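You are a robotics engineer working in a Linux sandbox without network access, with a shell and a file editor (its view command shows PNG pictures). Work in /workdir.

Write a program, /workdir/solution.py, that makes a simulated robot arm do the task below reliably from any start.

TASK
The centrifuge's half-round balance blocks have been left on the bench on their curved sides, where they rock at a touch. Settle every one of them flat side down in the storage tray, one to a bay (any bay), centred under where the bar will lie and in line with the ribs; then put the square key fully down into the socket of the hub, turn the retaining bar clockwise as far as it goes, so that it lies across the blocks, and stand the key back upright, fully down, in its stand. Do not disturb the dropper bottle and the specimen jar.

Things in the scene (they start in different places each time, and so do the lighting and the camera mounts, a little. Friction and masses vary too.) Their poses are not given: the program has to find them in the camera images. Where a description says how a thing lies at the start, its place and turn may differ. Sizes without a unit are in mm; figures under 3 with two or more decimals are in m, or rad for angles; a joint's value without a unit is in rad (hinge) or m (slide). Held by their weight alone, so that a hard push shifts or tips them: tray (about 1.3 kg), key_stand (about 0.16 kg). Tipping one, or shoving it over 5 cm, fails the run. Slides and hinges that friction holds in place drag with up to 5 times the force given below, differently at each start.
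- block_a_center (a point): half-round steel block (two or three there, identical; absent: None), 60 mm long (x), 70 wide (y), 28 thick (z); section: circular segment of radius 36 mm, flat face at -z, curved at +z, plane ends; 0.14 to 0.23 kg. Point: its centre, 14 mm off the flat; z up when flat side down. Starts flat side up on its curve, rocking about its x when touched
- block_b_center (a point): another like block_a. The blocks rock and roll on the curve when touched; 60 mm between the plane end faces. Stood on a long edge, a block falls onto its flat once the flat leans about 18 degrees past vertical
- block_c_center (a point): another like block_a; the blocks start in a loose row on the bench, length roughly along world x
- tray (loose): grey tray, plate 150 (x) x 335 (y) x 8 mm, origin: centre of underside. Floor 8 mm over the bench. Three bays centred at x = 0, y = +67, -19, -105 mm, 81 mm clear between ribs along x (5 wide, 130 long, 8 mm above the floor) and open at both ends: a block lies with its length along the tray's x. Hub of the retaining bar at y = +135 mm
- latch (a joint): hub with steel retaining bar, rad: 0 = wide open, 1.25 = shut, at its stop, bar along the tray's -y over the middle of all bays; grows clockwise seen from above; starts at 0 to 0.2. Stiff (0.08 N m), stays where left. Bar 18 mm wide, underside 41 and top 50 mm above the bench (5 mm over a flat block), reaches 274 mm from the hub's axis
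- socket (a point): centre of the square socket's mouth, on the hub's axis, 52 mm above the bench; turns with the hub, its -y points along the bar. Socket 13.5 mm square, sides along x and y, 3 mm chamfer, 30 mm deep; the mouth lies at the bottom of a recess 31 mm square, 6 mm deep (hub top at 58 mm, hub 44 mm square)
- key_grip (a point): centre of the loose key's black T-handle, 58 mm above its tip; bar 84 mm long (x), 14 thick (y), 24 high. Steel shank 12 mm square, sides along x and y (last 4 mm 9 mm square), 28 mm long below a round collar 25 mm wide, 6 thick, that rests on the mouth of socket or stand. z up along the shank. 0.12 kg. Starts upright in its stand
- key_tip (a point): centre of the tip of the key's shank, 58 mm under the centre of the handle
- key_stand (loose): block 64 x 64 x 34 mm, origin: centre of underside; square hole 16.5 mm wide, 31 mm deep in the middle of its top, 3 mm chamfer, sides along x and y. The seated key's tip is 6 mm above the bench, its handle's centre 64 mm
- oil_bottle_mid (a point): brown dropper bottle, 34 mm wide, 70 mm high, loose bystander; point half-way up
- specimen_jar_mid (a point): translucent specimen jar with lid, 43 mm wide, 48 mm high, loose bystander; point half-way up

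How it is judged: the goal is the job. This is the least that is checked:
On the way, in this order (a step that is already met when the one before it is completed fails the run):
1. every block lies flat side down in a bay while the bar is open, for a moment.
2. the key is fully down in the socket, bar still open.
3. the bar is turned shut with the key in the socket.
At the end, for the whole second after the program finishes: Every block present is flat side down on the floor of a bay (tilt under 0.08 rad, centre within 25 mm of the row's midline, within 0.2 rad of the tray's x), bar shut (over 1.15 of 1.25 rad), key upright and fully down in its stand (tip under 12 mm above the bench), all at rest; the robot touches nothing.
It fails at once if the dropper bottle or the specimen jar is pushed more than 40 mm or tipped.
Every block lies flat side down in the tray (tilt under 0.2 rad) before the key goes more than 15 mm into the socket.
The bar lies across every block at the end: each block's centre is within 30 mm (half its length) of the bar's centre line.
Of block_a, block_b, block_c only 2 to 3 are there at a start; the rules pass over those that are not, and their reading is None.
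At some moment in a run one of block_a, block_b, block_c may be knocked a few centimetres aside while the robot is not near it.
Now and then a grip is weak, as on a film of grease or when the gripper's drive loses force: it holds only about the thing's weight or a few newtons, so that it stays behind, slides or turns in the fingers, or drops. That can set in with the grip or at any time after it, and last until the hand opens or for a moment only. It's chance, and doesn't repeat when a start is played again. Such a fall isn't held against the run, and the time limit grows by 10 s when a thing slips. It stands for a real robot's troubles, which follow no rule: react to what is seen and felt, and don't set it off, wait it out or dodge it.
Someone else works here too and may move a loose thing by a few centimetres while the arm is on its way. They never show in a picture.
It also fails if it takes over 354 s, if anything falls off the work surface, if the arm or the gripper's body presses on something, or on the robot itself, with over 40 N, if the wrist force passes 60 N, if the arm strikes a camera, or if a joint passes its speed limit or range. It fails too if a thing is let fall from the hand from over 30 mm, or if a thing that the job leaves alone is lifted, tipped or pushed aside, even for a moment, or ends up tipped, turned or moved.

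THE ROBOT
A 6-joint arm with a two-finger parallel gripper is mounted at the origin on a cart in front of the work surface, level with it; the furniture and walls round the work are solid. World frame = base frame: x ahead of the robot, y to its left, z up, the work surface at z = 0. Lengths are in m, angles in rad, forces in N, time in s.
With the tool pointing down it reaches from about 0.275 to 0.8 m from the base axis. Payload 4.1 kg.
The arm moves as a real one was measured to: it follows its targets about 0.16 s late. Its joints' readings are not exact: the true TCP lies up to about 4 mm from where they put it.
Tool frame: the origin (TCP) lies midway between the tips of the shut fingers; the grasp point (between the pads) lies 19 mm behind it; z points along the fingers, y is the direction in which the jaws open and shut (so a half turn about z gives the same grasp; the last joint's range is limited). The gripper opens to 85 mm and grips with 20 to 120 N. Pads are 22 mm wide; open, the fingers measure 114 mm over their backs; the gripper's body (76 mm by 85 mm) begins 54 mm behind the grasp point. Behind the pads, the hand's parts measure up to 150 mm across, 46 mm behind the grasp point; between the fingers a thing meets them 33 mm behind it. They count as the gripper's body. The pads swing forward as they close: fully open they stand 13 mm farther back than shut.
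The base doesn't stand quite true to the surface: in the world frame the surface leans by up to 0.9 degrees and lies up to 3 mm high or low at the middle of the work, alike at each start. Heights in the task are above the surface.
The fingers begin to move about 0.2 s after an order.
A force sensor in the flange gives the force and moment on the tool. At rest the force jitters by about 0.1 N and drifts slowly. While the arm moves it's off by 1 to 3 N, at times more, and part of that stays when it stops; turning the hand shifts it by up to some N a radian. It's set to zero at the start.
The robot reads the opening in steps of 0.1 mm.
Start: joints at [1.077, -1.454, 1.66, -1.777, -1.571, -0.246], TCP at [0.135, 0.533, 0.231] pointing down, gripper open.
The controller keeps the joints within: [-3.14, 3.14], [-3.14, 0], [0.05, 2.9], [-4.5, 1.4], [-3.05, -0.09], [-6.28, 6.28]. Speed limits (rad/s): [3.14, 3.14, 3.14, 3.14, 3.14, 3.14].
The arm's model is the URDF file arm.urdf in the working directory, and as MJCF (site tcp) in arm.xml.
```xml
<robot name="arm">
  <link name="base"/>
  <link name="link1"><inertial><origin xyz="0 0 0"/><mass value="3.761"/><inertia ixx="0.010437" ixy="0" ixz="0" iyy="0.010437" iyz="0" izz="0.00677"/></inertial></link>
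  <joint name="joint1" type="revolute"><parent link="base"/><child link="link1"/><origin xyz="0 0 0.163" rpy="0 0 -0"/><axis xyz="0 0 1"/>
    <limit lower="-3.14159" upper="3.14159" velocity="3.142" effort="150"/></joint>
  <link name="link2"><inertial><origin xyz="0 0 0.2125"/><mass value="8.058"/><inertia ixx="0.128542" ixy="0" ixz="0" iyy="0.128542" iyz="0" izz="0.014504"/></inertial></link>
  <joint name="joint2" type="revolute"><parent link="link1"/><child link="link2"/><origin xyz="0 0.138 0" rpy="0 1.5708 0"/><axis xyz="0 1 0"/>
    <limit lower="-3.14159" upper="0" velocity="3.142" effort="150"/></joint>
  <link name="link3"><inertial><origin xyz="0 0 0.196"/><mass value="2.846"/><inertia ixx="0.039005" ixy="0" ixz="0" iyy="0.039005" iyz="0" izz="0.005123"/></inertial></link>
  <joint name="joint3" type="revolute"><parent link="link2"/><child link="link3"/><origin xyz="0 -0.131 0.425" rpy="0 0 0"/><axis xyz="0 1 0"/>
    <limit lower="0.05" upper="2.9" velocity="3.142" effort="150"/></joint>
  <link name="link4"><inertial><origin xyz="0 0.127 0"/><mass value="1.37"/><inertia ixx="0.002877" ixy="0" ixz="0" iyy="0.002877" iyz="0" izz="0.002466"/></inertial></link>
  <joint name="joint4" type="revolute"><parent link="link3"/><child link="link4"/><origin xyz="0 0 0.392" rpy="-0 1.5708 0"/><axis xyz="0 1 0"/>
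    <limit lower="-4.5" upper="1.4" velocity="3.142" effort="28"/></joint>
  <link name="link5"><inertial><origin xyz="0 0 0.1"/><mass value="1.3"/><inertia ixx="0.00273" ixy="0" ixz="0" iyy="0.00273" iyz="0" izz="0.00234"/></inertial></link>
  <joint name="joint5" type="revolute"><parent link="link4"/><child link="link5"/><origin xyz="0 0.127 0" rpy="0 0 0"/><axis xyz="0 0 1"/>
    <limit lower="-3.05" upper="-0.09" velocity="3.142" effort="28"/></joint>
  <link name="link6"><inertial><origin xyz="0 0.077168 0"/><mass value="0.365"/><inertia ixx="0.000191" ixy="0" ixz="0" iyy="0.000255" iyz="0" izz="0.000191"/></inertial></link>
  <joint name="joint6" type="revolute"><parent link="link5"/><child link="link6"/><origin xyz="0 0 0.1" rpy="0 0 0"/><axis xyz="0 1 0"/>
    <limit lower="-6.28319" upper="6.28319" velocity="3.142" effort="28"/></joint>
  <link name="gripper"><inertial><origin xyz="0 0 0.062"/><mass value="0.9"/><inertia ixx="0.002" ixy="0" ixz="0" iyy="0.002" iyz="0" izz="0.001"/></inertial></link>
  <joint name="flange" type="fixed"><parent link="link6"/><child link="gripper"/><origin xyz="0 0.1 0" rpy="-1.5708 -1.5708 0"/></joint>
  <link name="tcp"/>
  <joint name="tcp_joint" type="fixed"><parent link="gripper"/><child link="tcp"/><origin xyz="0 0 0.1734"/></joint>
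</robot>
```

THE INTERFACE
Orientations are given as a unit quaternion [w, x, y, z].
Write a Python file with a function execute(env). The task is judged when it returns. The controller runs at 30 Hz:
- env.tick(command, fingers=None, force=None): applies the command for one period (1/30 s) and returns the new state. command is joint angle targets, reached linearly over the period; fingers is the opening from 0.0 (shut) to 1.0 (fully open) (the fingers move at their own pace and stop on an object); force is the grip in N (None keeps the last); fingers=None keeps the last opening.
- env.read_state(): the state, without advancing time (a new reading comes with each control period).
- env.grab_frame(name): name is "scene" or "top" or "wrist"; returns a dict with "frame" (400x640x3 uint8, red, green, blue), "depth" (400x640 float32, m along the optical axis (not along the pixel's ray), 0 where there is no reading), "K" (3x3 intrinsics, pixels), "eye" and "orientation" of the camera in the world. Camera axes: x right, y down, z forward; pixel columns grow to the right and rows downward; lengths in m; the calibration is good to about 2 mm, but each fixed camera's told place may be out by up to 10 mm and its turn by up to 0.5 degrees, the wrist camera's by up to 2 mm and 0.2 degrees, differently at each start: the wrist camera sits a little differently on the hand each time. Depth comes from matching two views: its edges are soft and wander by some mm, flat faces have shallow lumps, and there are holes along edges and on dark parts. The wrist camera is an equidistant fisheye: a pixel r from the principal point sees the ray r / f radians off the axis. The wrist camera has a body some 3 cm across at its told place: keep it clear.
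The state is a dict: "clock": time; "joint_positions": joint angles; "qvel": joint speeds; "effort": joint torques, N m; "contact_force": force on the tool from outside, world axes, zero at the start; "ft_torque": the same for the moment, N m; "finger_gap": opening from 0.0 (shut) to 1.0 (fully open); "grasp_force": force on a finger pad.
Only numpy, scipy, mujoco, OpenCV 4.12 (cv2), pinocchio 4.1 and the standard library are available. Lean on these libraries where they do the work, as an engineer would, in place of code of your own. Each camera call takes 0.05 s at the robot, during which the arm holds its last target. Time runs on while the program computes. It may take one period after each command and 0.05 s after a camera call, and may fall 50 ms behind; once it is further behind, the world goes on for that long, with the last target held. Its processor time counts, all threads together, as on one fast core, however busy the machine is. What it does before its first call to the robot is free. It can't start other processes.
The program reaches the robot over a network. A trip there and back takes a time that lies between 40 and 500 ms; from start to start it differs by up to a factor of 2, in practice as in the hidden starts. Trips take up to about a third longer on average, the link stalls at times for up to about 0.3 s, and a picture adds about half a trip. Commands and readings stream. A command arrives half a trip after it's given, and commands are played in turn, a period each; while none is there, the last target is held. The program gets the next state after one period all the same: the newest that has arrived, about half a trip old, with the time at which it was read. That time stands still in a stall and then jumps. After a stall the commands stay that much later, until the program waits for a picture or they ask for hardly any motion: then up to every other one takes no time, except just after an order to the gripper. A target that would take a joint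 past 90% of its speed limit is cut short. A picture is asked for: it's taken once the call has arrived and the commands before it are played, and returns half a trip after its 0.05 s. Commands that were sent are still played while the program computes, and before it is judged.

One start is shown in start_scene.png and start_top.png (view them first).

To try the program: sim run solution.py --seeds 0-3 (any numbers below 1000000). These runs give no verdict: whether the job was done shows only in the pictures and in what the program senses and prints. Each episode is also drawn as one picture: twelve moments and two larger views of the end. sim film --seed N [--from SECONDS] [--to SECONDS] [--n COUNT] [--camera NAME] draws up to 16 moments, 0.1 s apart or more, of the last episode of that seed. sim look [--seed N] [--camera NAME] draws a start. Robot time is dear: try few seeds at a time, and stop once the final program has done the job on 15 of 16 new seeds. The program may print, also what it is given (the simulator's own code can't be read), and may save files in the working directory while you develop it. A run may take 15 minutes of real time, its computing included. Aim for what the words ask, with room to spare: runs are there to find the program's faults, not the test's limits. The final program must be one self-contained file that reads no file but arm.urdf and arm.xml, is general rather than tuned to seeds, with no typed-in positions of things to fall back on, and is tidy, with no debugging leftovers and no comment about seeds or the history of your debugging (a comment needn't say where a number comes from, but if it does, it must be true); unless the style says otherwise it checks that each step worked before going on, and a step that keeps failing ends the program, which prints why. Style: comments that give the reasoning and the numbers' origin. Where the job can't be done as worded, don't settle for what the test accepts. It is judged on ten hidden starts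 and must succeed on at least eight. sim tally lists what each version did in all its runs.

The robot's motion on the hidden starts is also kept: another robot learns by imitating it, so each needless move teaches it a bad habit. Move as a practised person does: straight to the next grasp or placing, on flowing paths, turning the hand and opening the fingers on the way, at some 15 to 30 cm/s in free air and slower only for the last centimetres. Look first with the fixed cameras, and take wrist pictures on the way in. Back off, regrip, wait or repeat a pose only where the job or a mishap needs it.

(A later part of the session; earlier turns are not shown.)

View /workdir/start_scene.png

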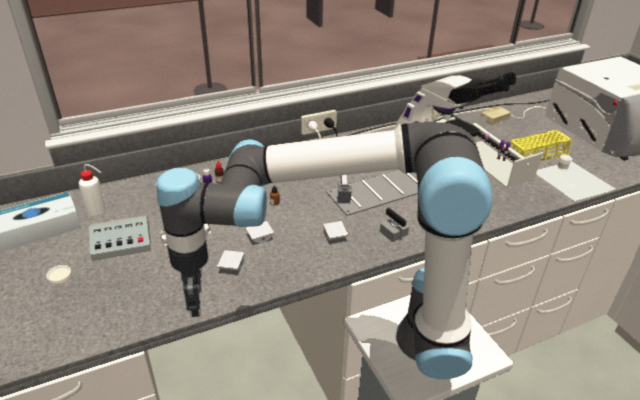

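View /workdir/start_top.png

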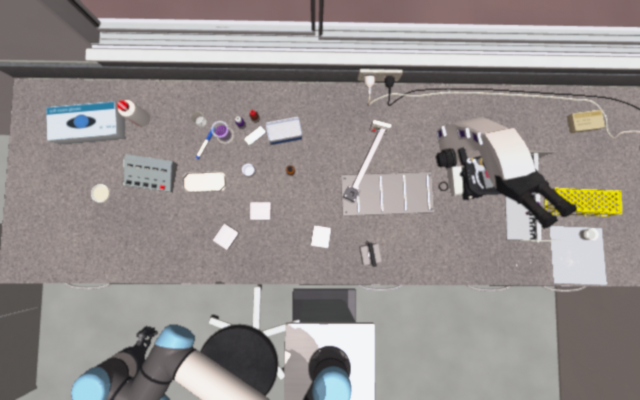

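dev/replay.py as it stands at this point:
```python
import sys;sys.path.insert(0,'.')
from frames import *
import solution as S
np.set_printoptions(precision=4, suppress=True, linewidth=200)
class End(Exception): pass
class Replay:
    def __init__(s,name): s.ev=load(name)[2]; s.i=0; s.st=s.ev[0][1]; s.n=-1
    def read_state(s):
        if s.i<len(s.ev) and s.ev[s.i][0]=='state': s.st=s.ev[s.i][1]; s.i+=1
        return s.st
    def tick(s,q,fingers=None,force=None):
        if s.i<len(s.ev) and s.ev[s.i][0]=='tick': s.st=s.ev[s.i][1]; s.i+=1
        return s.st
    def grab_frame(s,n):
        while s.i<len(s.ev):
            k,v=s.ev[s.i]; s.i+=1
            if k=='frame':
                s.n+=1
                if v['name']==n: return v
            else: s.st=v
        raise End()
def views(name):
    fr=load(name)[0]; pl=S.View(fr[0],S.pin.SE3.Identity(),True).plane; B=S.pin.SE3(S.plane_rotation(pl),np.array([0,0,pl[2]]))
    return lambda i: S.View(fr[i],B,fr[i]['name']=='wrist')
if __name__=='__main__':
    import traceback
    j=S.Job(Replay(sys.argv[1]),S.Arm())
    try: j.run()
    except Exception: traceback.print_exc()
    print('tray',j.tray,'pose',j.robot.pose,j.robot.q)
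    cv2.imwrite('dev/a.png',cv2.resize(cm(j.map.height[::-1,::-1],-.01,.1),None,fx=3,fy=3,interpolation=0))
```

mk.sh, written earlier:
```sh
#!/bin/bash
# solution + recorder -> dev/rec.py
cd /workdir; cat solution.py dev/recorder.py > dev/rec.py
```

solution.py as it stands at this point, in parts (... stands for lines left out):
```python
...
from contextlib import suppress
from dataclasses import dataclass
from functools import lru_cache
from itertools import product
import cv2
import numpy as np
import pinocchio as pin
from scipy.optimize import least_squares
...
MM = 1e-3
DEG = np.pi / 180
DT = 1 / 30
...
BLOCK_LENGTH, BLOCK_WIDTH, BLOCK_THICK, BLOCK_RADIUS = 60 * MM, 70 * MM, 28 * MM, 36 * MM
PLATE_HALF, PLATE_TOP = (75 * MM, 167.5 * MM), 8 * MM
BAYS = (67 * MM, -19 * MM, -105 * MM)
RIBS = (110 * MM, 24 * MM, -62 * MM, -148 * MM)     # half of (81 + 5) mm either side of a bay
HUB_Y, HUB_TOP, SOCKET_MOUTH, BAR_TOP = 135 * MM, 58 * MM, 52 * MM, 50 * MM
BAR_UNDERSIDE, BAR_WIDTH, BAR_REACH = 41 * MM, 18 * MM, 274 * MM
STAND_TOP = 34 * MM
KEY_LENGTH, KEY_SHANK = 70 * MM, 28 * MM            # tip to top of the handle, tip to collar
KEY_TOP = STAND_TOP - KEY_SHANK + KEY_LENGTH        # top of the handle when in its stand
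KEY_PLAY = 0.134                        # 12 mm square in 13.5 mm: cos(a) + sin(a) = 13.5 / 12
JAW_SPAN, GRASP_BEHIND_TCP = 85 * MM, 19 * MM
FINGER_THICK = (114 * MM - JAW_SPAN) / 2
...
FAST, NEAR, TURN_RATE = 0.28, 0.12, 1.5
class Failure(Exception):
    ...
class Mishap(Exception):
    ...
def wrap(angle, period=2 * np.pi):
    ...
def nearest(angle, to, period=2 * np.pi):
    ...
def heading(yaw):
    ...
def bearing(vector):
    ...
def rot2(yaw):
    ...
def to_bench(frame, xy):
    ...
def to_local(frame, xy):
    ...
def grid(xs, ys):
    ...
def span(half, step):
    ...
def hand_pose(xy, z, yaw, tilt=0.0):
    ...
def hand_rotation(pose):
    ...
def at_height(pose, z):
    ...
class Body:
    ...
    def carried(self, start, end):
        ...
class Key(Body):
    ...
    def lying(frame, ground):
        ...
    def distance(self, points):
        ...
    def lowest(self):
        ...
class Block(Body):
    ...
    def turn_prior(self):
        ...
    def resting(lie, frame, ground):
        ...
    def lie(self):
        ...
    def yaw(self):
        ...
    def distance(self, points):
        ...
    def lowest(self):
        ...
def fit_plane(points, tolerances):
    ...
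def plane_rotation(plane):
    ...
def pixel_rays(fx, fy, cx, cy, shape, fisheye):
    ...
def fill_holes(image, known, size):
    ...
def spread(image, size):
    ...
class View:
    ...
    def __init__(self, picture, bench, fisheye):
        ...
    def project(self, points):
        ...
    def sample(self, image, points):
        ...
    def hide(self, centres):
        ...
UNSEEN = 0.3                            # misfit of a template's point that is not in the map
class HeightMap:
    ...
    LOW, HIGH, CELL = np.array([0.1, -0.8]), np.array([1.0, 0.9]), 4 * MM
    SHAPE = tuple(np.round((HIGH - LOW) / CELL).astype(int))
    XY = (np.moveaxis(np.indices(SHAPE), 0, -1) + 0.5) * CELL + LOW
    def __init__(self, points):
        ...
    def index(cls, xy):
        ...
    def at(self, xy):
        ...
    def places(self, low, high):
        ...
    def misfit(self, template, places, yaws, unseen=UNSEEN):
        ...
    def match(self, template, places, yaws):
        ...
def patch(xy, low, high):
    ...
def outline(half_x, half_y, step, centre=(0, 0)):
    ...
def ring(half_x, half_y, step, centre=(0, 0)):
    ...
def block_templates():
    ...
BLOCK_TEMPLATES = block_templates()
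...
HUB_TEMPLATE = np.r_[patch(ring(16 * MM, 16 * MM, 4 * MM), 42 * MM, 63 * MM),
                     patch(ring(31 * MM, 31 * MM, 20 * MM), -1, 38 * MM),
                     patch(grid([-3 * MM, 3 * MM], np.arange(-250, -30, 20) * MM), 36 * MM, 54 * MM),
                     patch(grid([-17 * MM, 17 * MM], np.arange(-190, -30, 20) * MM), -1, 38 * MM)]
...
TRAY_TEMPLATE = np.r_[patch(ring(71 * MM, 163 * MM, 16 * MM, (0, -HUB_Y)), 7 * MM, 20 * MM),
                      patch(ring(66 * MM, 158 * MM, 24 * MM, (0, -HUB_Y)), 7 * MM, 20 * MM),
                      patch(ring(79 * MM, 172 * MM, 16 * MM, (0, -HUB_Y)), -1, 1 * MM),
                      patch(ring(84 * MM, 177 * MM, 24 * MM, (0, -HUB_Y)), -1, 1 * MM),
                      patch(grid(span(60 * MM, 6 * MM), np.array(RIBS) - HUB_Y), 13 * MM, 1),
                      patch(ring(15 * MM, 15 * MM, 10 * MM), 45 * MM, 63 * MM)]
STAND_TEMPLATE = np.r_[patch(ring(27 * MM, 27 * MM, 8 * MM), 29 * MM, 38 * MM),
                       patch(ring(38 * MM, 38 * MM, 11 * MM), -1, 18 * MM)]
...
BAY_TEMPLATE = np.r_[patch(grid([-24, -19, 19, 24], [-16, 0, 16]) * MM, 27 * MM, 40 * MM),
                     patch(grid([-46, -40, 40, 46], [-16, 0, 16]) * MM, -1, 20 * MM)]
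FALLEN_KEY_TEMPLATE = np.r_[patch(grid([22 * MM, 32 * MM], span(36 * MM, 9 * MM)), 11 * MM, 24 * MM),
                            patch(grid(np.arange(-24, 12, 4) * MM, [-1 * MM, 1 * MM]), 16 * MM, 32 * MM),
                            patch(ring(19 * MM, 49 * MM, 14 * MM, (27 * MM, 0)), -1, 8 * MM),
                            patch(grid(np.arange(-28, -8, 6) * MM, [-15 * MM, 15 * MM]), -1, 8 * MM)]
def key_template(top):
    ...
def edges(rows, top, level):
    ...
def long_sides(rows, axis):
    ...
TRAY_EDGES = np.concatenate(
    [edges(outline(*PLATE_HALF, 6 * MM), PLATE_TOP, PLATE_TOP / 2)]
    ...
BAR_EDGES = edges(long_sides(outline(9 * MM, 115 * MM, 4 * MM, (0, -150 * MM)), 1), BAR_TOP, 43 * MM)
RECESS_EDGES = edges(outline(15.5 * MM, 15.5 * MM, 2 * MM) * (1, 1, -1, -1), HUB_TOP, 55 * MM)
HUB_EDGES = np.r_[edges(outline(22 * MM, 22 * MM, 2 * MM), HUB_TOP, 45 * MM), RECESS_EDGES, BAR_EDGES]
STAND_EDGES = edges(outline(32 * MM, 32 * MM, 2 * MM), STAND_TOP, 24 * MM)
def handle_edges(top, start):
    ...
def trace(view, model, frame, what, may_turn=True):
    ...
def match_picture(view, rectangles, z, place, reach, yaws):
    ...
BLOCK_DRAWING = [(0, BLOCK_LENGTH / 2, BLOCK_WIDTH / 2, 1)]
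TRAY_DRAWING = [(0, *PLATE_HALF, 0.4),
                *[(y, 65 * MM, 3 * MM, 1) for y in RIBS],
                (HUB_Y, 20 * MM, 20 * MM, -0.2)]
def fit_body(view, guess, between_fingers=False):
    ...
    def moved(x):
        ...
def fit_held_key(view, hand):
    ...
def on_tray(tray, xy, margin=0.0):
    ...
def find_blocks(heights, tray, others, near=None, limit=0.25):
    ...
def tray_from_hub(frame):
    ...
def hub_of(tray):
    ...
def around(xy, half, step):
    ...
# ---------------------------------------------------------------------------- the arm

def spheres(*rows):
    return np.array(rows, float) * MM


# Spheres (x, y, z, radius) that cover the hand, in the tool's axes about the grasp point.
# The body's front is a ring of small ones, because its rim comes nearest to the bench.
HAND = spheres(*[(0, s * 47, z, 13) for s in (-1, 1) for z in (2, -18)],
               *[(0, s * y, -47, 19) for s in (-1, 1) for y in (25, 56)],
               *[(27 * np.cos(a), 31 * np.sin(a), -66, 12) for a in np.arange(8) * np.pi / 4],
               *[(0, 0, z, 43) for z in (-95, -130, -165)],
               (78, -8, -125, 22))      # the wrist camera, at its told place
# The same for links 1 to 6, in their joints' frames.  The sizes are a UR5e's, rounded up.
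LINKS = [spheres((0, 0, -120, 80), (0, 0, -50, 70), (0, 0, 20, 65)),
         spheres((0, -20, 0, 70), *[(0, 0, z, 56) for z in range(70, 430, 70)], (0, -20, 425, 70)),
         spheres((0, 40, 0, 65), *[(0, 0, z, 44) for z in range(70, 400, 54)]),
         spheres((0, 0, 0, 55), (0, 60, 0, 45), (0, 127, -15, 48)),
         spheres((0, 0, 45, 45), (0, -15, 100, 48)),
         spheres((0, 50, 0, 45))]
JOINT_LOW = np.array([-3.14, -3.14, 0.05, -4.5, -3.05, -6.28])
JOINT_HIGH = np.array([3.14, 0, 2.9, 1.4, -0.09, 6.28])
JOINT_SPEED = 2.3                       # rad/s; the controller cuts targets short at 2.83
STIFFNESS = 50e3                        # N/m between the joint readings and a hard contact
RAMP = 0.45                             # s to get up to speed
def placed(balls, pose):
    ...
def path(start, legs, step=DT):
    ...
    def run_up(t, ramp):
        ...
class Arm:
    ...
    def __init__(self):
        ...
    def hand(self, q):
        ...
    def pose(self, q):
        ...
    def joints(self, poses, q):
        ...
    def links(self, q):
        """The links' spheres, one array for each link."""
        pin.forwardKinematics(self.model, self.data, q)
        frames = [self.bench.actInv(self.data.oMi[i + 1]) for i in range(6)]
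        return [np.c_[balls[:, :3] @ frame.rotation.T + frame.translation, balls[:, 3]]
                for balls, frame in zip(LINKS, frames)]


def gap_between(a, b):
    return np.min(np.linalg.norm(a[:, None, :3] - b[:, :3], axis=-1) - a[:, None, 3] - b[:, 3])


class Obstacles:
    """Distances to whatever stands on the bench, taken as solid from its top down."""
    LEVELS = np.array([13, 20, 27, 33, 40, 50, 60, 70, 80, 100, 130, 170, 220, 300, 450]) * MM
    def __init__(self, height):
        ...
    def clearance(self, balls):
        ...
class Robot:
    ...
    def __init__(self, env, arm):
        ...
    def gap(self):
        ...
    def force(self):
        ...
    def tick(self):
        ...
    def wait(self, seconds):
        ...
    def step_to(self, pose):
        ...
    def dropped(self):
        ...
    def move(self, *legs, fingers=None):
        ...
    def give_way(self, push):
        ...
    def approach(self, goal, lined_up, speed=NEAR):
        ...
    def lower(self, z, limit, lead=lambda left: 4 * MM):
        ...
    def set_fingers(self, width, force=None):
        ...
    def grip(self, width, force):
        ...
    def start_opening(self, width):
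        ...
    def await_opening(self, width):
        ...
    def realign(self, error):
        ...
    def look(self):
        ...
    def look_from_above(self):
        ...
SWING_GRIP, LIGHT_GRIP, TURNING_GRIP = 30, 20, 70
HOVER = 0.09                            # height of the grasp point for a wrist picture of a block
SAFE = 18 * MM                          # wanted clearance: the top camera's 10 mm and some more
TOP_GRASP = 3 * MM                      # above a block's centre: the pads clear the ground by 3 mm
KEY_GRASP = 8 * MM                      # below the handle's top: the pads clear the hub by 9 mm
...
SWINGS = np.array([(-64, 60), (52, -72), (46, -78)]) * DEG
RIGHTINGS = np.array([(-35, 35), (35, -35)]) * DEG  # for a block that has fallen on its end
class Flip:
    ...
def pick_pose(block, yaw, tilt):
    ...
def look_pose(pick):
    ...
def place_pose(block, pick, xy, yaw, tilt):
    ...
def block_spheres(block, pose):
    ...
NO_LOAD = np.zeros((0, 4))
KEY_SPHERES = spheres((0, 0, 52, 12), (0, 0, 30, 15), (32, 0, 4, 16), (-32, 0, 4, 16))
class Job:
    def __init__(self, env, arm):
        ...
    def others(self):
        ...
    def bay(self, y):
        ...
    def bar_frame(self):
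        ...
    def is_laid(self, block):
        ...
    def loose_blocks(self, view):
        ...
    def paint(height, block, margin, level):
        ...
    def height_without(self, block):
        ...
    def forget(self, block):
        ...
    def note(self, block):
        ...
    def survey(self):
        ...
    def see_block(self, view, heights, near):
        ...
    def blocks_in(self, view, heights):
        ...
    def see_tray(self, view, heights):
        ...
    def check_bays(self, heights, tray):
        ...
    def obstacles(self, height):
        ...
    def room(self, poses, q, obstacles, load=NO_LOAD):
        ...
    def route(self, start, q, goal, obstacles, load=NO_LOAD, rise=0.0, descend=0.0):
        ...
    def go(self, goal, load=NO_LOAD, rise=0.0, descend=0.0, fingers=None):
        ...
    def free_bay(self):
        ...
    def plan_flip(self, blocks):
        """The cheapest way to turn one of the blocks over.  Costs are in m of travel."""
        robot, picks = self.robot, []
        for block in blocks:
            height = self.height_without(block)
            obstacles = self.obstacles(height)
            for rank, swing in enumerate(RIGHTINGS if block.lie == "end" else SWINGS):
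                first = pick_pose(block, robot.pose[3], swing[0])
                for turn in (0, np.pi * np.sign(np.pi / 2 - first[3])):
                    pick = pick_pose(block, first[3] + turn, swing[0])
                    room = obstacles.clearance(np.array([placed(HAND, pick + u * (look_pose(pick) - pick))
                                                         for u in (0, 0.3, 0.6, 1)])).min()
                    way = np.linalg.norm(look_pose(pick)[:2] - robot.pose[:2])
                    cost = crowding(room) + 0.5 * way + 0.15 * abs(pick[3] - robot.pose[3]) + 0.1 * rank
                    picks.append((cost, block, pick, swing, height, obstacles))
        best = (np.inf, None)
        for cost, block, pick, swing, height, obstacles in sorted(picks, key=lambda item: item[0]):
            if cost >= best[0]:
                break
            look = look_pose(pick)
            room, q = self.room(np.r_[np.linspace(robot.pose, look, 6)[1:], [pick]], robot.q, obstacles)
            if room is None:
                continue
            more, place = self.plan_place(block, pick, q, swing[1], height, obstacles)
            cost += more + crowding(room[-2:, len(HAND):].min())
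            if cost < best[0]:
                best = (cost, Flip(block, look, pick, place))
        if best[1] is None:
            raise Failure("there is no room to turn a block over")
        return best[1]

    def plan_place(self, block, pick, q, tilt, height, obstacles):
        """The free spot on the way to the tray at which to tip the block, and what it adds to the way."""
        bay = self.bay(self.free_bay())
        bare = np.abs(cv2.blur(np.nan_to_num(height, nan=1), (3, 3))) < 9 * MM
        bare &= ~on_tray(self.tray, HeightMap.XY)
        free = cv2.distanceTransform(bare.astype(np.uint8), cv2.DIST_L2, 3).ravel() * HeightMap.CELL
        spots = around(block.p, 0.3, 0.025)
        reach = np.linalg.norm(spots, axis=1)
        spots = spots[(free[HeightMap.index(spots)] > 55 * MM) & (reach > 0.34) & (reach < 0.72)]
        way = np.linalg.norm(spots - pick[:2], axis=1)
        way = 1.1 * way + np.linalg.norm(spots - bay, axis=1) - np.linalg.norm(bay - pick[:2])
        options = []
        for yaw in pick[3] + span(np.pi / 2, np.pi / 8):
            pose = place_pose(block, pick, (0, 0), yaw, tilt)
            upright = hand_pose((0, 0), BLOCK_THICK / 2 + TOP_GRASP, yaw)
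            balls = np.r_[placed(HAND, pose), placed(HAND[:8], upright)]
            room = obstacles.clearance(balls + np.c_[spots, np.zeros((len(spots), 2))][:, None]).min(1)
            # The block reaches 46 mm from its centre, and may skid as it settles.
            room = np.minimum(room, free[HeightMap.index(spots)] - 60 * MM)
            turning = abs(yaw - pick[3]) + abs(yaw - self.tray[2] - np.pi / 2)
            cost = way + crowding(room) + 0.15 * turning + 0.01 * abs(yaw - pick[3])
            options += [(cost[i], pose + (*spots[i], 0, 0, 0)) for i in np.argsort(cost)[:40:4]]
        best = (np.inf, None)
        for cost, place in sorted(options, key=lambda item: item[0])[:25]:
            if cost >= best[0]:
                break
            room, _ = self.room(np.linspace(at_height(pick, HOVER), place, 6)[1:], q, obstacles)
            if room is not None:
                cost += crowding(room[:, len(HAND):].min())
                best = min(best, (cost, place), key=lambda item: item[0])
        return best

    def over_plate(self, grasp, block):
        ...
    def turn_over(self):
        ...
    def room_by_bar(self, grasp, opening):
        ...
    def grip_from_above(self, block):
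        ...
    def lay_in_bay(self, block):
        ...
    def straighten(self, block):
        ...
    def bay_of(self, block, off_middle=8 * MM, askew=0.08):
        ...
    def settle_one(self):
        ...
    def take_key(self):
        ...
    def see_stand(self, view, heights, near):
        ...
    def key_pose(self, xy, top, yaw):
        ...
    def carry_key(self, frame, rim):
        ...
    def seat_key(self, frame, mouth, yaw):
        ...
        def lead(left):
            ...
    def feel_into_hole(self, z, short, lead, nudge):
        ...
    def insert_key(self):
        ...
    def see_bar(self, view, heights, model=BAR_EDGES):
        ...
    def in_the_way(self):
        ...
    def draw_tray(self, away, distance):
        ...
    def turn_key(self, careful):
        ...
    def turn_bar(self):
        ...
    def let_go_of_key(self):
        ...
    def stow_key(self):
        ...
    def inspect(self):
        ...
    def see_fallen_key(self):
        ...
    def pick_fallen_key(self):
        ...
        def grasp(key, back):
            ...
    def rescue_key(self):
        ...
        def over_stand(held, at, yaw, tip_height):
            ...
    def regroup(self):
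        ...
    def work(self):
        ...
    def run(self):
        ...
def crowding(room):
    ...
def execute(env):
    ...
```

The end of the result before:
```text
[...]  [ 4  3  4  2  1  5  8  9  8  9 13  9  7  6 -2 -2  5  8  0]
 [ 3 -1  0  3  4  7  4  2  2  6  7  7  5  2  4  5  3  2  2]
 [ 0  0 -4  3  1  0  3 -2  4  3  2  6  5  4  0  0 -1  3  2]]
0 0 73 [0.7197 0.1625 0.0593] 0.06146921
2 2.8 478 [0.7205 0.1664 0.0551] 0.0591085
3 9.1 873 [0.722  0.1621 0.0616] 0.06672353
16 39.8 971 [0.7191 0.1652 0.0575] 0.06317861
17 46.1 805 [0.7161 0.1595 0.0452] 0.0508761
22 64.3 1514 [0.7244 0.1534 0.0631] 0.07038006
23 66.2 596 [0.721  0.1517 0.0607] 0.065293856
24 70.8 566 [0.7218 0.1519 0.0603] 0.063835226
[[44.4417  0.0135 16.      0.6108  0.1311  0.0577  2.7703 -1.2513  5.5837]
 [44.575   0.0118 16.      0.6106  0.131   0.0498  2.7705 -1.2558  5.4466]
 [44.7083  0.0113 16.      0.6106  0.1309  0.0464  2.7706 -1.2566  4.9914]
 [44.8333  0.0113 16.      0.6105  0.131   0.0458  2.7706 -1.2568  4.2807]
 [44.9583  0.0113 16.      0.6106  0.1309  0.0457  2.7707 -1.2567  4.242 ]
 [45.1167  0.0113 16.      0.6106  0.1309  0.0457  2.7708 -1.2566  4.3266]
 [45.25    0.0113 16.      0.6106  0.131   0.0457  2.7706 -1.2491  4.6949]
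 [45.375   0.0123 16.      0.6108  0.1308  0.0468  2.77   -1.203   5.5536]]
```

```bash
cd /workdir && cat > dev/t15.py <<'EOF'
import sys;sys.path.insert(0,'.')
from replay import *
n='0.398659'
fr,ticks,ev=load(n); arm=S.Arm()
ims=[]
for i in (0,4,23):
    f=fr[i]; st=ticks[max(f['tick']-1,0)][3]
    cam=S.Robot(Replay(n),S.Arm()).camera
    K=f['K']; d=f['depth']; P=S.pixel_rays(*K[[0,1,0,1],[0,1,2,2]],d.shape,True)*d[...,None]
    P=P[(d>0)]@cam.rotation.T+cam.translation; P=P[(np.abs(P[:,0])<.06)&(P[:,2]<.02)&(np.abs(P[:,1])<.1)]*1000
    im=np.full((600,600,3),255,'u1')
    for p in P[::2]: cv2.circle(im,(int(300+3*p[1]),int(520+3*p[2])),0,(0,0,int(255*np.clip(p[0]/40,0,1))))
    for b in S.HAND*1000: cv2.circle(im,(int(300+3*b[1]),int(520+3*b[2])),int(3*b[3]),(0,180,0))
    cv2.putText(im,'gap %.0f'%(st['finger_gap']*85),(5,20),0,.6,(0,0,0)); ims.append(im)
cv2.imwrite('dev/a.png',np.hstack(ims))
EOF
python3 dev/t15.py; sim film --seed 100 --from 44.2 --to 46.4 --n 9 --camera top
```

View /workdir/dev/a.png

```text
picture: /workdir/pics/part_3_100.png
```

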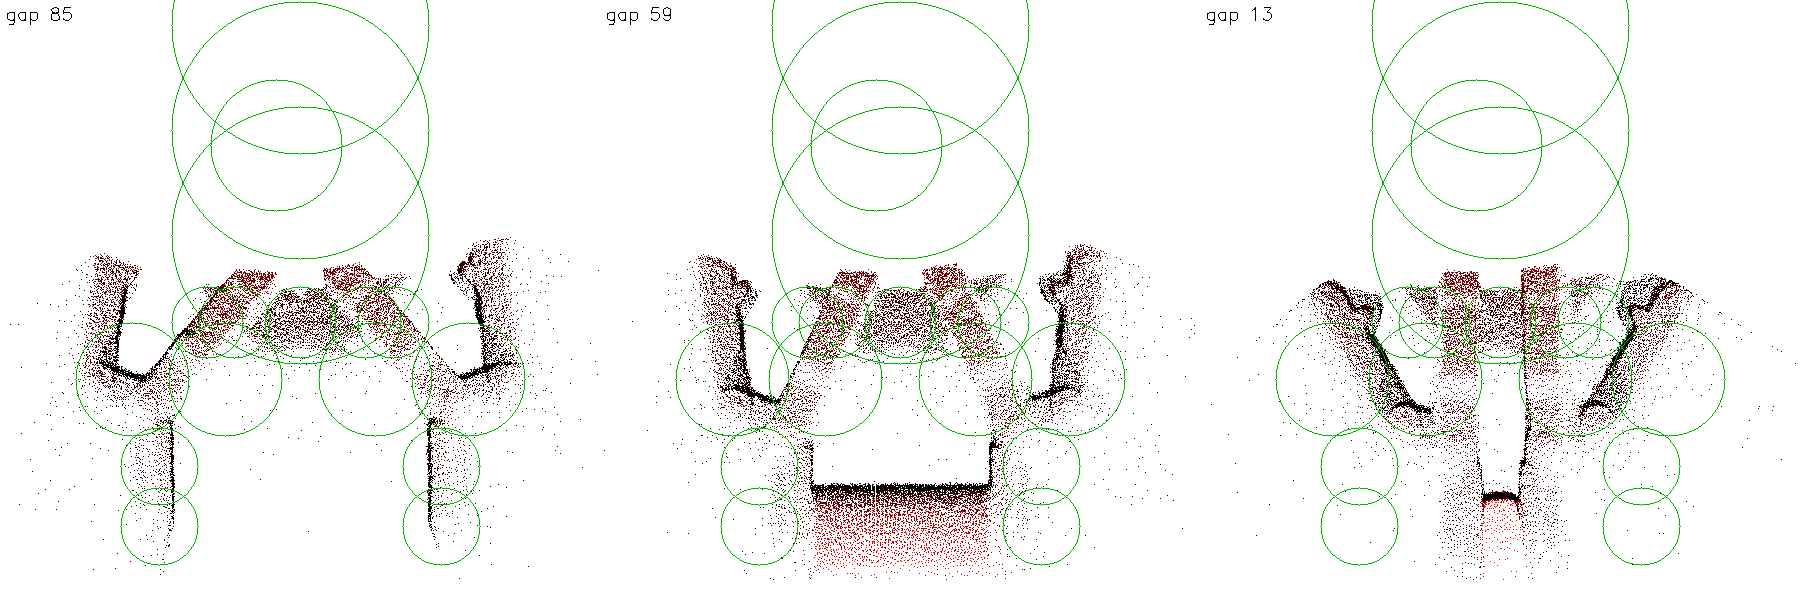

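```bash
cd /workdir && cp solution.py dev/v23.py && bash dev/mk.sh && cat >> dev/rec.py <<'EOF'
_mv=Robot.move
def _move(self,*legs,**k):
    try: return _mv(self,*legs,**k)
    except Mishap:
        builtins.print(self.pose,self.q,legs)
        q=self.q
        for p in path(self.pose,legs,.15):
            r=self.arm.joints([p],q)
            builtins.print(p,r)
            if r is None: break
            q=r[0]
        builtins.print(''.join(traceback.format_stack(limit=4)))
        raise Failure('halt')
Robot.move=_move
EOF
sim run dev/rec.py --seeds 121
```

```text
seed 121: ran (96.21 s, 0.93 s of it while the program computed)
  peaks (forces smoothed over 0.04 s; joint_speed as a share of its limit): {'wrist_N': 22.1, 'joint_speed': 0.68}; upsets: ['tray was moved 15 mm at 13.0 s', 'block_b knocked at 61.9 s']
  printed:
      turn_over 0.0-7.6 peak 21 N at 7.6 bays 0
      lay_in_bay 9.0-15.8 peak 8 N at 15.7 bays 1
      turn_over 15.8-23.9 peak 8 N at 21.4 bays 1
      lay_in_bay 25.2-32.2 peak 7 N at 32.1 bays 2
      turn_over 32.2-37.2 peak 5 N at 37.2 bays 2
    37.2 Mishap: there is no way to the next place.
      regroup 37.2-40.2 peak 9 N at 38.3 bays 2
      turn_over 40.2-46.9 peak 6 N at 46.2 bays 2
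      lay_in_bay 48.2-54.6 peak 7 N at 50.2 bays 3
      take_key 54.6-61.1 peak 4 N at 56.0 bays 3
      insert_key 61.1-62.6 peak 3 N at 61.7 bays 2
      stow_key 62.6-69.0 peak 22 N at 68.0 bays 2
      straighten 71.1-74.2 peak 3 N at 73.1 bays 2
      take_key 74.9-79.0 peak 4 N at 79.0 bays 3
      insert_key 79.0-84.3 peak 18 N at 84.3 bays 3
      turn_key 84.3-87.5 peak 24 N at 84.4 bays 3
      stow_key 87.5-94.2 peak 15 N at 93.2 bays 3
      inspect 94.2-94.2 peak 0 N at 94.2 bays 3
    94.2 Done: the blocks lie in the tray, the bar is shut and the key is in its stand.
    rec 0.390710
seed 121 drawn, picture: /workdir/pics/film_78_121.png
1 run
```

```bash
cd /workdir && cat > dev/t16.py <<'EOF'
import sys;sys.path.insert(0,'.')
from replay import *
from solution import *
j=S.Job(Replay('0.390710'),S.Arm())
go=S.Job.go
def g(self,goal,load=NO_LOAD,rise=0.,descend=0.,fingers=None):
    try: go(self,goal,load,rise,descend,fingers)
    except Mishap:
        r=self.robot; print(r.pose,r.q,goal); ob=self.obstacles(self.map.height)
        for cruise in (0,.11,.14):
            vias=[at_height(r.pose,max(r.pose[2],rise,cruise)),at_height(goal,max(goal[2],descend,cruise))]
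            P=np.r_[[r.pose],path(r.pose,[(v,FAST) for v in vias]+[(goal,NEAR)],.15)]
            q=r.q
            for p in P:
                qq=self.arm.joints([p],q); room,_=self.room([p],q,ob,load)
                print(p,qq,None if room is None else (room.min().round(3),room.argmin()))
                if qq is None:break
                q=qq[0]
            print()
        raise
S.Job.go=g
pf=S.Job.plan_flip
def p(self,b):
    f=pf(self,b); print('plan',f.pick,f.place); return f
S.Job.plan_flip=p
try: j.work()
except Mishap as e: print(e)
EOF
python3 dev/t16.py
```

```text
plan [0.5088 0.3272 0.023  2.6908 0.8029] [ 0.4955  0.1966  0.0449  2.2981 -1.3614]
plan [0.6241 0.2879 0.023  2.5308 0.8029] [ 0.6098  0.2305  0.0449  1.7454 -1.3614]
plan [ 0.6101 -0.0471  0.023   4.2324  0.8029] [ 0.5911 -0.0105  0.0449  3.0543 -1.3614]
[ 0.6098 -0.0523  0.023   4.2152  0.8029] [-0.6318 -1.0296  1.9436 -2.3493 -0.7641 -4.9075] [ 0.5911 -0.0105  0.0443  3.0543 -1.3614]
[ 0.6098 -0.0523  0.023   4.2152  0.8029] [[-0.6318 -1.0296  1.9436 -2.3493 -0.7641 -4.9075]] (np.float64(0.002), np.int64(19))
[ 0.6098 -0.0523  0.0285  4.2152  0.8029] [[-0.6319 -1.0406  1.9418 -2.3363 -0.7642 -4.9077]] (np.float64(0.004), np.int64(19))
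[ 0.6098 -0.0523  0.0506  4.2151  0.8027] [[-0.6324 -1.0839  1.9322 -2.2832 -0.7644 -4.9082]] (np.float64(0.014), np.int64(19))
[ 0.6095 -0.0517  0.0668  4.1994  0.7734] [[-0.6236 -1.1235  1.9312 -2.2742 -0.7902 -4.8683]] (np.float64(0.031), np.int64(19))
[ 0.6085 -0.0494  0.0684  4.1353  0.6539] [[-0.5812 -1.1596  1.9499 -2.3631 -0.9039 -4.7175]] (np.float64(0.043), np.int64(19))
[ 0.6069 -0.0457  0.069   4.0336  0.4644] [[-0.5008 -1.1941  1.9431 -2.4149 -1.1018 -4.5125]] (np.float64(0.056), np.int64(20))
[ 0.6052 -0.0419  0.0695  3.9273  0.2661] [[-0.4092 -1.2     1.8911 -2.3691 -1.3118 -4.3228]] (np.float64(0.059), np.int64(20))
[ 0.6034 -0.0381  0.0701  3.8209  0.0678] [[-0.323  -1.1722  1.7978 -2.2412 -1.5024 -4.1424]] (np.float64(0.062), np.int64(20))
[ 0.6017 -0.0343  0.0707  3.7146 -0.1305] [[-0.2524 -1.1125  1.6683 -2.0469 -1.6559 -3.9636]] (np.float64(0.065), np.int64(20))
[ 0.6    -0.0304  0.0713  3.6082 -0.3287] [[-0.2023 -1.0238  1.5066 -1.8021 -1.7625 -3.7865]] (np.float64(0.061), np.int64(38))
[ 0.5983 -0.0266  0.0719  3.5018 -0.527 ] [[-0.1728 -0.9094  1.3164 -1.5241 -1.8203 -3.6177]] (np.float64(0.058), np.int64(38))
[ 0.5966 -0.0228  0.0724  3.3955 -0.7253] [[-0.1614 -0.7723  1.1009 -1.2295 -1.8341 -3.4666]] (np.float64(0.058), np.int64(21))
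[ 0.5949 -0.019   0.073   3.2891 -0.9236] [[-0.1646 -0.6149  0.8615 -0.9296 -1.8121 -3.3416]] (np.float64(0.059), np.int64(21))
[ 0.5931 -0.0152  0.0736  3.183  -1.1214] [[-0.1787 -0.4361  0.5913 -0.6258 -1.7643 -3.2476]] (np.float64(0.054), np.int64(38))
[ 0.5917 -0.012   0.0738  3.0955 -1.2845] [[-0.1961 -0.2547  0.3065 -0.3521 -1.7117 -3.1941]] (np.float64(0.042), np.int64(38))
[ 0.5911 -0.0106  0.068   3.0576 -1.3551] None None

[ 0.6098 -0.0523  0.023   4.2152  0.8029] [[-0.6318 -1.0296  1.9436 -2.3493 -0.7641 -4.9075]] (np.float64(0.002), np.int64(19))
[ 0.6098 -0.0523  0.0272  4.2152  0.8029] [[-0.6319 -1.0381  1.9422 -2.3392 -0.7642 -4.9076]] (np.float64(0.003), np.int64(19))
[ 0.6098 -0.0523  0.0498  4.2152  0.8029] [[-0.6324 -1.0823  1.9326 -2.2849 -0.7642 -4.9084]] (np.float64(0.014), np.int64(19))
[ 0.6098 -0.0522  0.0836  4.2139  0.8005] [[-0.6325 -1.1449  1.9128 -2.2044 -0.7664 -4.9063]] (np.float64(0.042), np.int64(19))
[ 0.6093 -0.0512  0.1059  4.1859  0.7482] [[-0.6162 -1.1992  1.9075 -2.1998 -0.8132 -4.8359]] (np.float64(0.068), np.int64(19))
[ 0.6081 -0.0484  0.11    4.107   0.6011] [[-0.5611 -1.2419  1.9171 -2.282  -0.9575 -4.6581]] (np.float64(0.085), np.int64(20))
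[ 0.6064 -0.0446  0.11    4.0018  0.405 ] [[-0.4745 -1.2644  1.893  -2.3063 -1.1654 -4.455 ]] (np.float64(0.088), np.int64(20))
[ 0.6046 -0.0408  0.11    3.8954  0.2067] [[-0.3831 -1.2535  1.8253 -2.2383 -1.3718 -4.2692]] (np.float64(0.088), np.int64(20))
[ 0.6029 -0.037   0.11    3.7891  0.0084] [[-0.3006 -1.2086  1.719  -2.0945 -1.5529 -4.0896]] (np.float64(0.082), np.int64(38))
[ 0.6012 -0.0331  0.11    3.6827 -0.1898] [[-0.2358 -1.133   1.5783 -1.8893 -1.6931 -3.9108]] (np.float64(0.067), np.int64(38))
[ 0.5995 -0.0293  0.11    3.5763 -0.3881] [[-0.1919 -1.0303  1.4071 -1.6381 -1.785  -3.7352]] (np.float64(0.059), np.int64(38))
[ 0.5978 -0.0255  0.11    3.47   -0.5864] [[-0.1681 -0.9037  1.2085 -1.3582 -1.829  -3.5706]] (np.float64(0.059), np.int64(38))
[ 0.5961 -0.0217  0.11    3.3636 -0.7847] [[-0.1614 -0.7559  0.9852 -1.0649 -1.8311 -3.4265]] (np.float64(0.062), np.int64(38))
[ 0.5943 -0.0178  0.11    3.2573 -0.9829] [[-0.1683 -0.5883  0.7362 -0.7664 -1.8004 -3.3103]] (np.float64(0.056), np.int64(38))
[ 0.5927 -0.0141  0.1097  3.1529 -1.1775] [[-0.1846 -0.3977  0.4491 -0.4628 -1.7476 -3.2269]] (np.float64(0.044), np.int64(38))
[ 0.5915 -0.0114  0.1042  3.0786 -1.316 ] [[-0.2003 -0.2042  0.1422 -0.206  -1.701  -3.1863]] (np.float64(0.035), np.int64(38))
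[ 0.5911 -0.0106  0.0902  3.0549 -1.3601] None None

[ 0.6098 -0.0523  0.023   4.2152  0.8029] [[-0.6318 -1.0296  1.9436 -2.3493 -0.7641 -4.9075]] (np.float64(0.002), np.int64(19))
[ 0.6098 -0.0523  0.0267  4.2152  0.8029] [[-0.6319 -1.0371  1.9424 -2.3404 -0.7642 -4.9076]] (np.float64(0.003), np.int64(19))
[ 0.6098 -0.0523  0.0481  4.2152  0.8029] [[-0.6324 -1.079   1.9334 -2.2891 -0.7642 -4.9083]] (np.float64(0.013), np.int64(19))
[ 0.6098 -0.0523  0.0859  4.2152  0.8028] [[-0.6333 -1.1481  1.9105 -2.1962 -0.7644 -4.9096]] (np.float64(0.042), np.int64(19))
[ 0.6096 -0.0518  0.1213  4.2028  0.7798] [[-0.6269 -1.2141  1.8867 -2.1311 -0.7847 -4.8788]] (np.float64(0.079), np.int64(19))
[ 0.6087 -0.0497  0.1382  4.1439  0.6699] [[-0.5889 -1.2699  1.8855 -2.175  -0.888  -4.7386]] (np.float64(0.106), np.int64(22))
[ 0.607  -0.0461  0.14    4.0441  0.4839] [[-0.5112 -1.3024  1.8742 -2.2311 -1.0808 -4.5341]] (np.float64(0.109), np.int64(20))
[ 0.6053 -0.0423  0.14    3.9377  0.2856] [[-0.4197 -1.3013  1.8206 -2.1992 -1.2915 -4.3425]] (np.float64(0.103), np.int64(38))
[ 0.6036 -0.0385  0.14    3.8314  0.0873] [[-0.3323 -1.2653  1.7271 -2.0864 -1.485  -4.1614]] (np.float64(0.09), np.int64(38))
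[ 0.6019 -0.0347  0.14    3.725  -0.1109] [[-0.2597 -1.1971  1.5982 -1.9068 -1.6429 -3.9824]] (np.float64(0.072), np.int64(38))
[ 0.6002 -0.0308  0.14    3.6187 -0.3092] [[-0.2073 -1.1007  1.4374 -1.6748 -1.7544 -3.8048]] (np.float64(0.061), np.int64(38))
[ 0.5985 -0.027   0.14    3.5123 -0.5075] [[-0.1758 -0.9795  1.2479 -1.4065 -1.8171 -3.6346]] (np.float64(0.058), np.int64(38))
[ 0.5967 -0.0232  0.14    3.406  -0.7058] [[-0.1627 -0.8363  1.0322 -1.1185 -1.835  -3.4812]] (np.float64(0.062), np.int64(38))
[ 0.595  -0.0194  0.14    3.2996 -0.904 ] [[-0.1645 -0.673   0.7904 -0.8218 -1.8162 -3.3532]] (np.float64(0.055), np.int64(38))
[ 0.5933 -0.0155  0.14    3.1933 -1.1022] [[-0.1777 -0.4857  0.5104 -0.5156 -1.7705 -3.2557]] (np.float64(0.044), np.int64(38))
[ 0.5918 -0.0123  0.1374  3.1022 -1.2721] [[-0.1954 -0.2639  0.1559 -0.2052 -1.7168 -3.1976]] (np.float64(0.033), np.int64(38))
[ 0.5912 -0.0107  0.1267  3.0592 -1.3522] None None

there is no way to the next place
```

```bash
cd /workdir && cat > dev/e5.py <<'EOF'
s = open('solution.py').read()
def r(a, b, n=1):
    global s
    assert s.count(a) == n, (s.count(a), a)
    s = s.replace(a, b)
r('''# The body's front is a ring of small ones, because its rim comes nearest to the bench.
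''','''# The fingers' outer links reach 72 mm out and 94 mm back, as the wrist camera sees them.
# The body's front is a ring of small ones, because its rim comes nearest to the bench.
''')
r('''               *[(27 * np.cos(a)''','''               *[(0, s * 58, z, 16) for s in (-1, 1) for z in (-68, -86)],
               *[(27 * np.cos(a)''')
r('''def gap_between(a, b):''','''def spare_reach(q):
    """How far the wrist could go out before the elbow is straight, less 10 mm for a lift."""
    return 0.1 * q[2] ** 2 - 10 * MM    # for links of 0.425 and 0.392 m, to second order


def gap_between(a, b):''')
r('''            cost += more + crowding(room[-2:, len(HAND):].min())
''','''            cost += more + crowding(room[-2:, len(HAND):].min()) + crowding(spare_reach(q))
''')
r('''            room, _ = self.room(np.linspace(at_height(pick, HOVER), place, 6)[1:], q, obstacles)
            if room is not None:
                cost += crowding(room[:, len(HAND):].min())
''','''            room, last = self.room(np.linspace(at_height(pick, HOVER), place, 6)[1:], q, obstacles)
            if room is not None:
                cost += crowding(room[:, len(HAND):].min()) + crowding(spare_reach(last))
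''')
open('solution.py', 'w').write(s)
EOF
python3 dev/e5.py; cat dev/t_plan.py; ls dev/starts | head -5
```

```text
import sys,time;sys.path.insert(0,'.')
from util import cm,pickle,np,cv2
import solution as S
np.set_printoptions(precision=3, suppress=True, linewidth=200)
def diag(j,a,q,b):
    print('NOROUTE',a,b)
    for p in S.path(a,[(S.at_height(a,.11),.28),(b,.28)],.3):
        qq=j.arm.joints([p],q)
        if qq is None: print(p,None);break
        q=qq[0];L=j.arm.links(q);h=S.placed(S.HAND,p);w=np.concatenate(L[3:]);print(p,q,np.array([S.gap_between(np.r_[h,w],np.concatenate(L[:2])),S.gap_between(h,L[2]),np.min(w[:,2]-w[:,3])]))
class E:
    def __init__(s,fs): s.f={f['name']:f for f in fs}
    def read_state(s): return s.f['top']['state']
    def grab_frame(s,n): return s.f[n]
for k,l in enumerate(open('dev/starts/index.txt')):
    t=time.time();j=S.Job(E(pickle.load(open('dev/starts/%s.pkl'%l.split()[-1],'rb'))),S.Arm());print(k,'init %.2f'%(time.time()-t))
    r=j.robot
    while j.loose:
        t=time.time();f=j.plan_flip(j.loose);t1=time.time()
        ob=S.Obstacles(j.map.height); legs,q,sh=j.route(r.pose,r.q,f.look,ob,rise=.08); t2=time.time()
        if legs is None: diag(j,r.pose,r.q,f.look);break
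        q=j.arm.joints([f.pick],q)[0]; j.map.height=j.height_without(f.block); ob=S.Obstacles(j.map.height)
        l2,q2,sh2=j.route(f.pick,q,f.place,ob,S.block_spheres(f.block,f.pick),f.pick[2]+.045,f.place[2]+.03)
        if l2 is None: diag(j,f.pick,q,f.place);break
        print('   cost %.2f'%f.cost,f.pick,f.place,'room %.3f %.3f'%tuple(ob.clearance(S.placed(S.HAND,p)).min() for p in(f.pick,f.place)),'cruise %.2f %.2f short %.3f %.3f'%(legs[0][0][2],l2[0][0][2],sh,sh2),'t %.2f %.2f'%(t1-t,t2-t1))
        j.loose=[b for b in j.loose if b is not f.block]; y=j.free_bay(); j.bays[y]=f.block
        p=S.hand_pose(S.to_bench(j.tray,(0,y)),.026,S.nearest(j.tray[2]+np.pi/2,f.place[3],np.pi)); r.q=j.arm.joints(np.linspace(f.place,p,10),q2)[-1]; r.pose=p
0.400391.pkl
0.401612.pkl
0.404764.pkl
0.404982.pkl
0.405399.pkl
```

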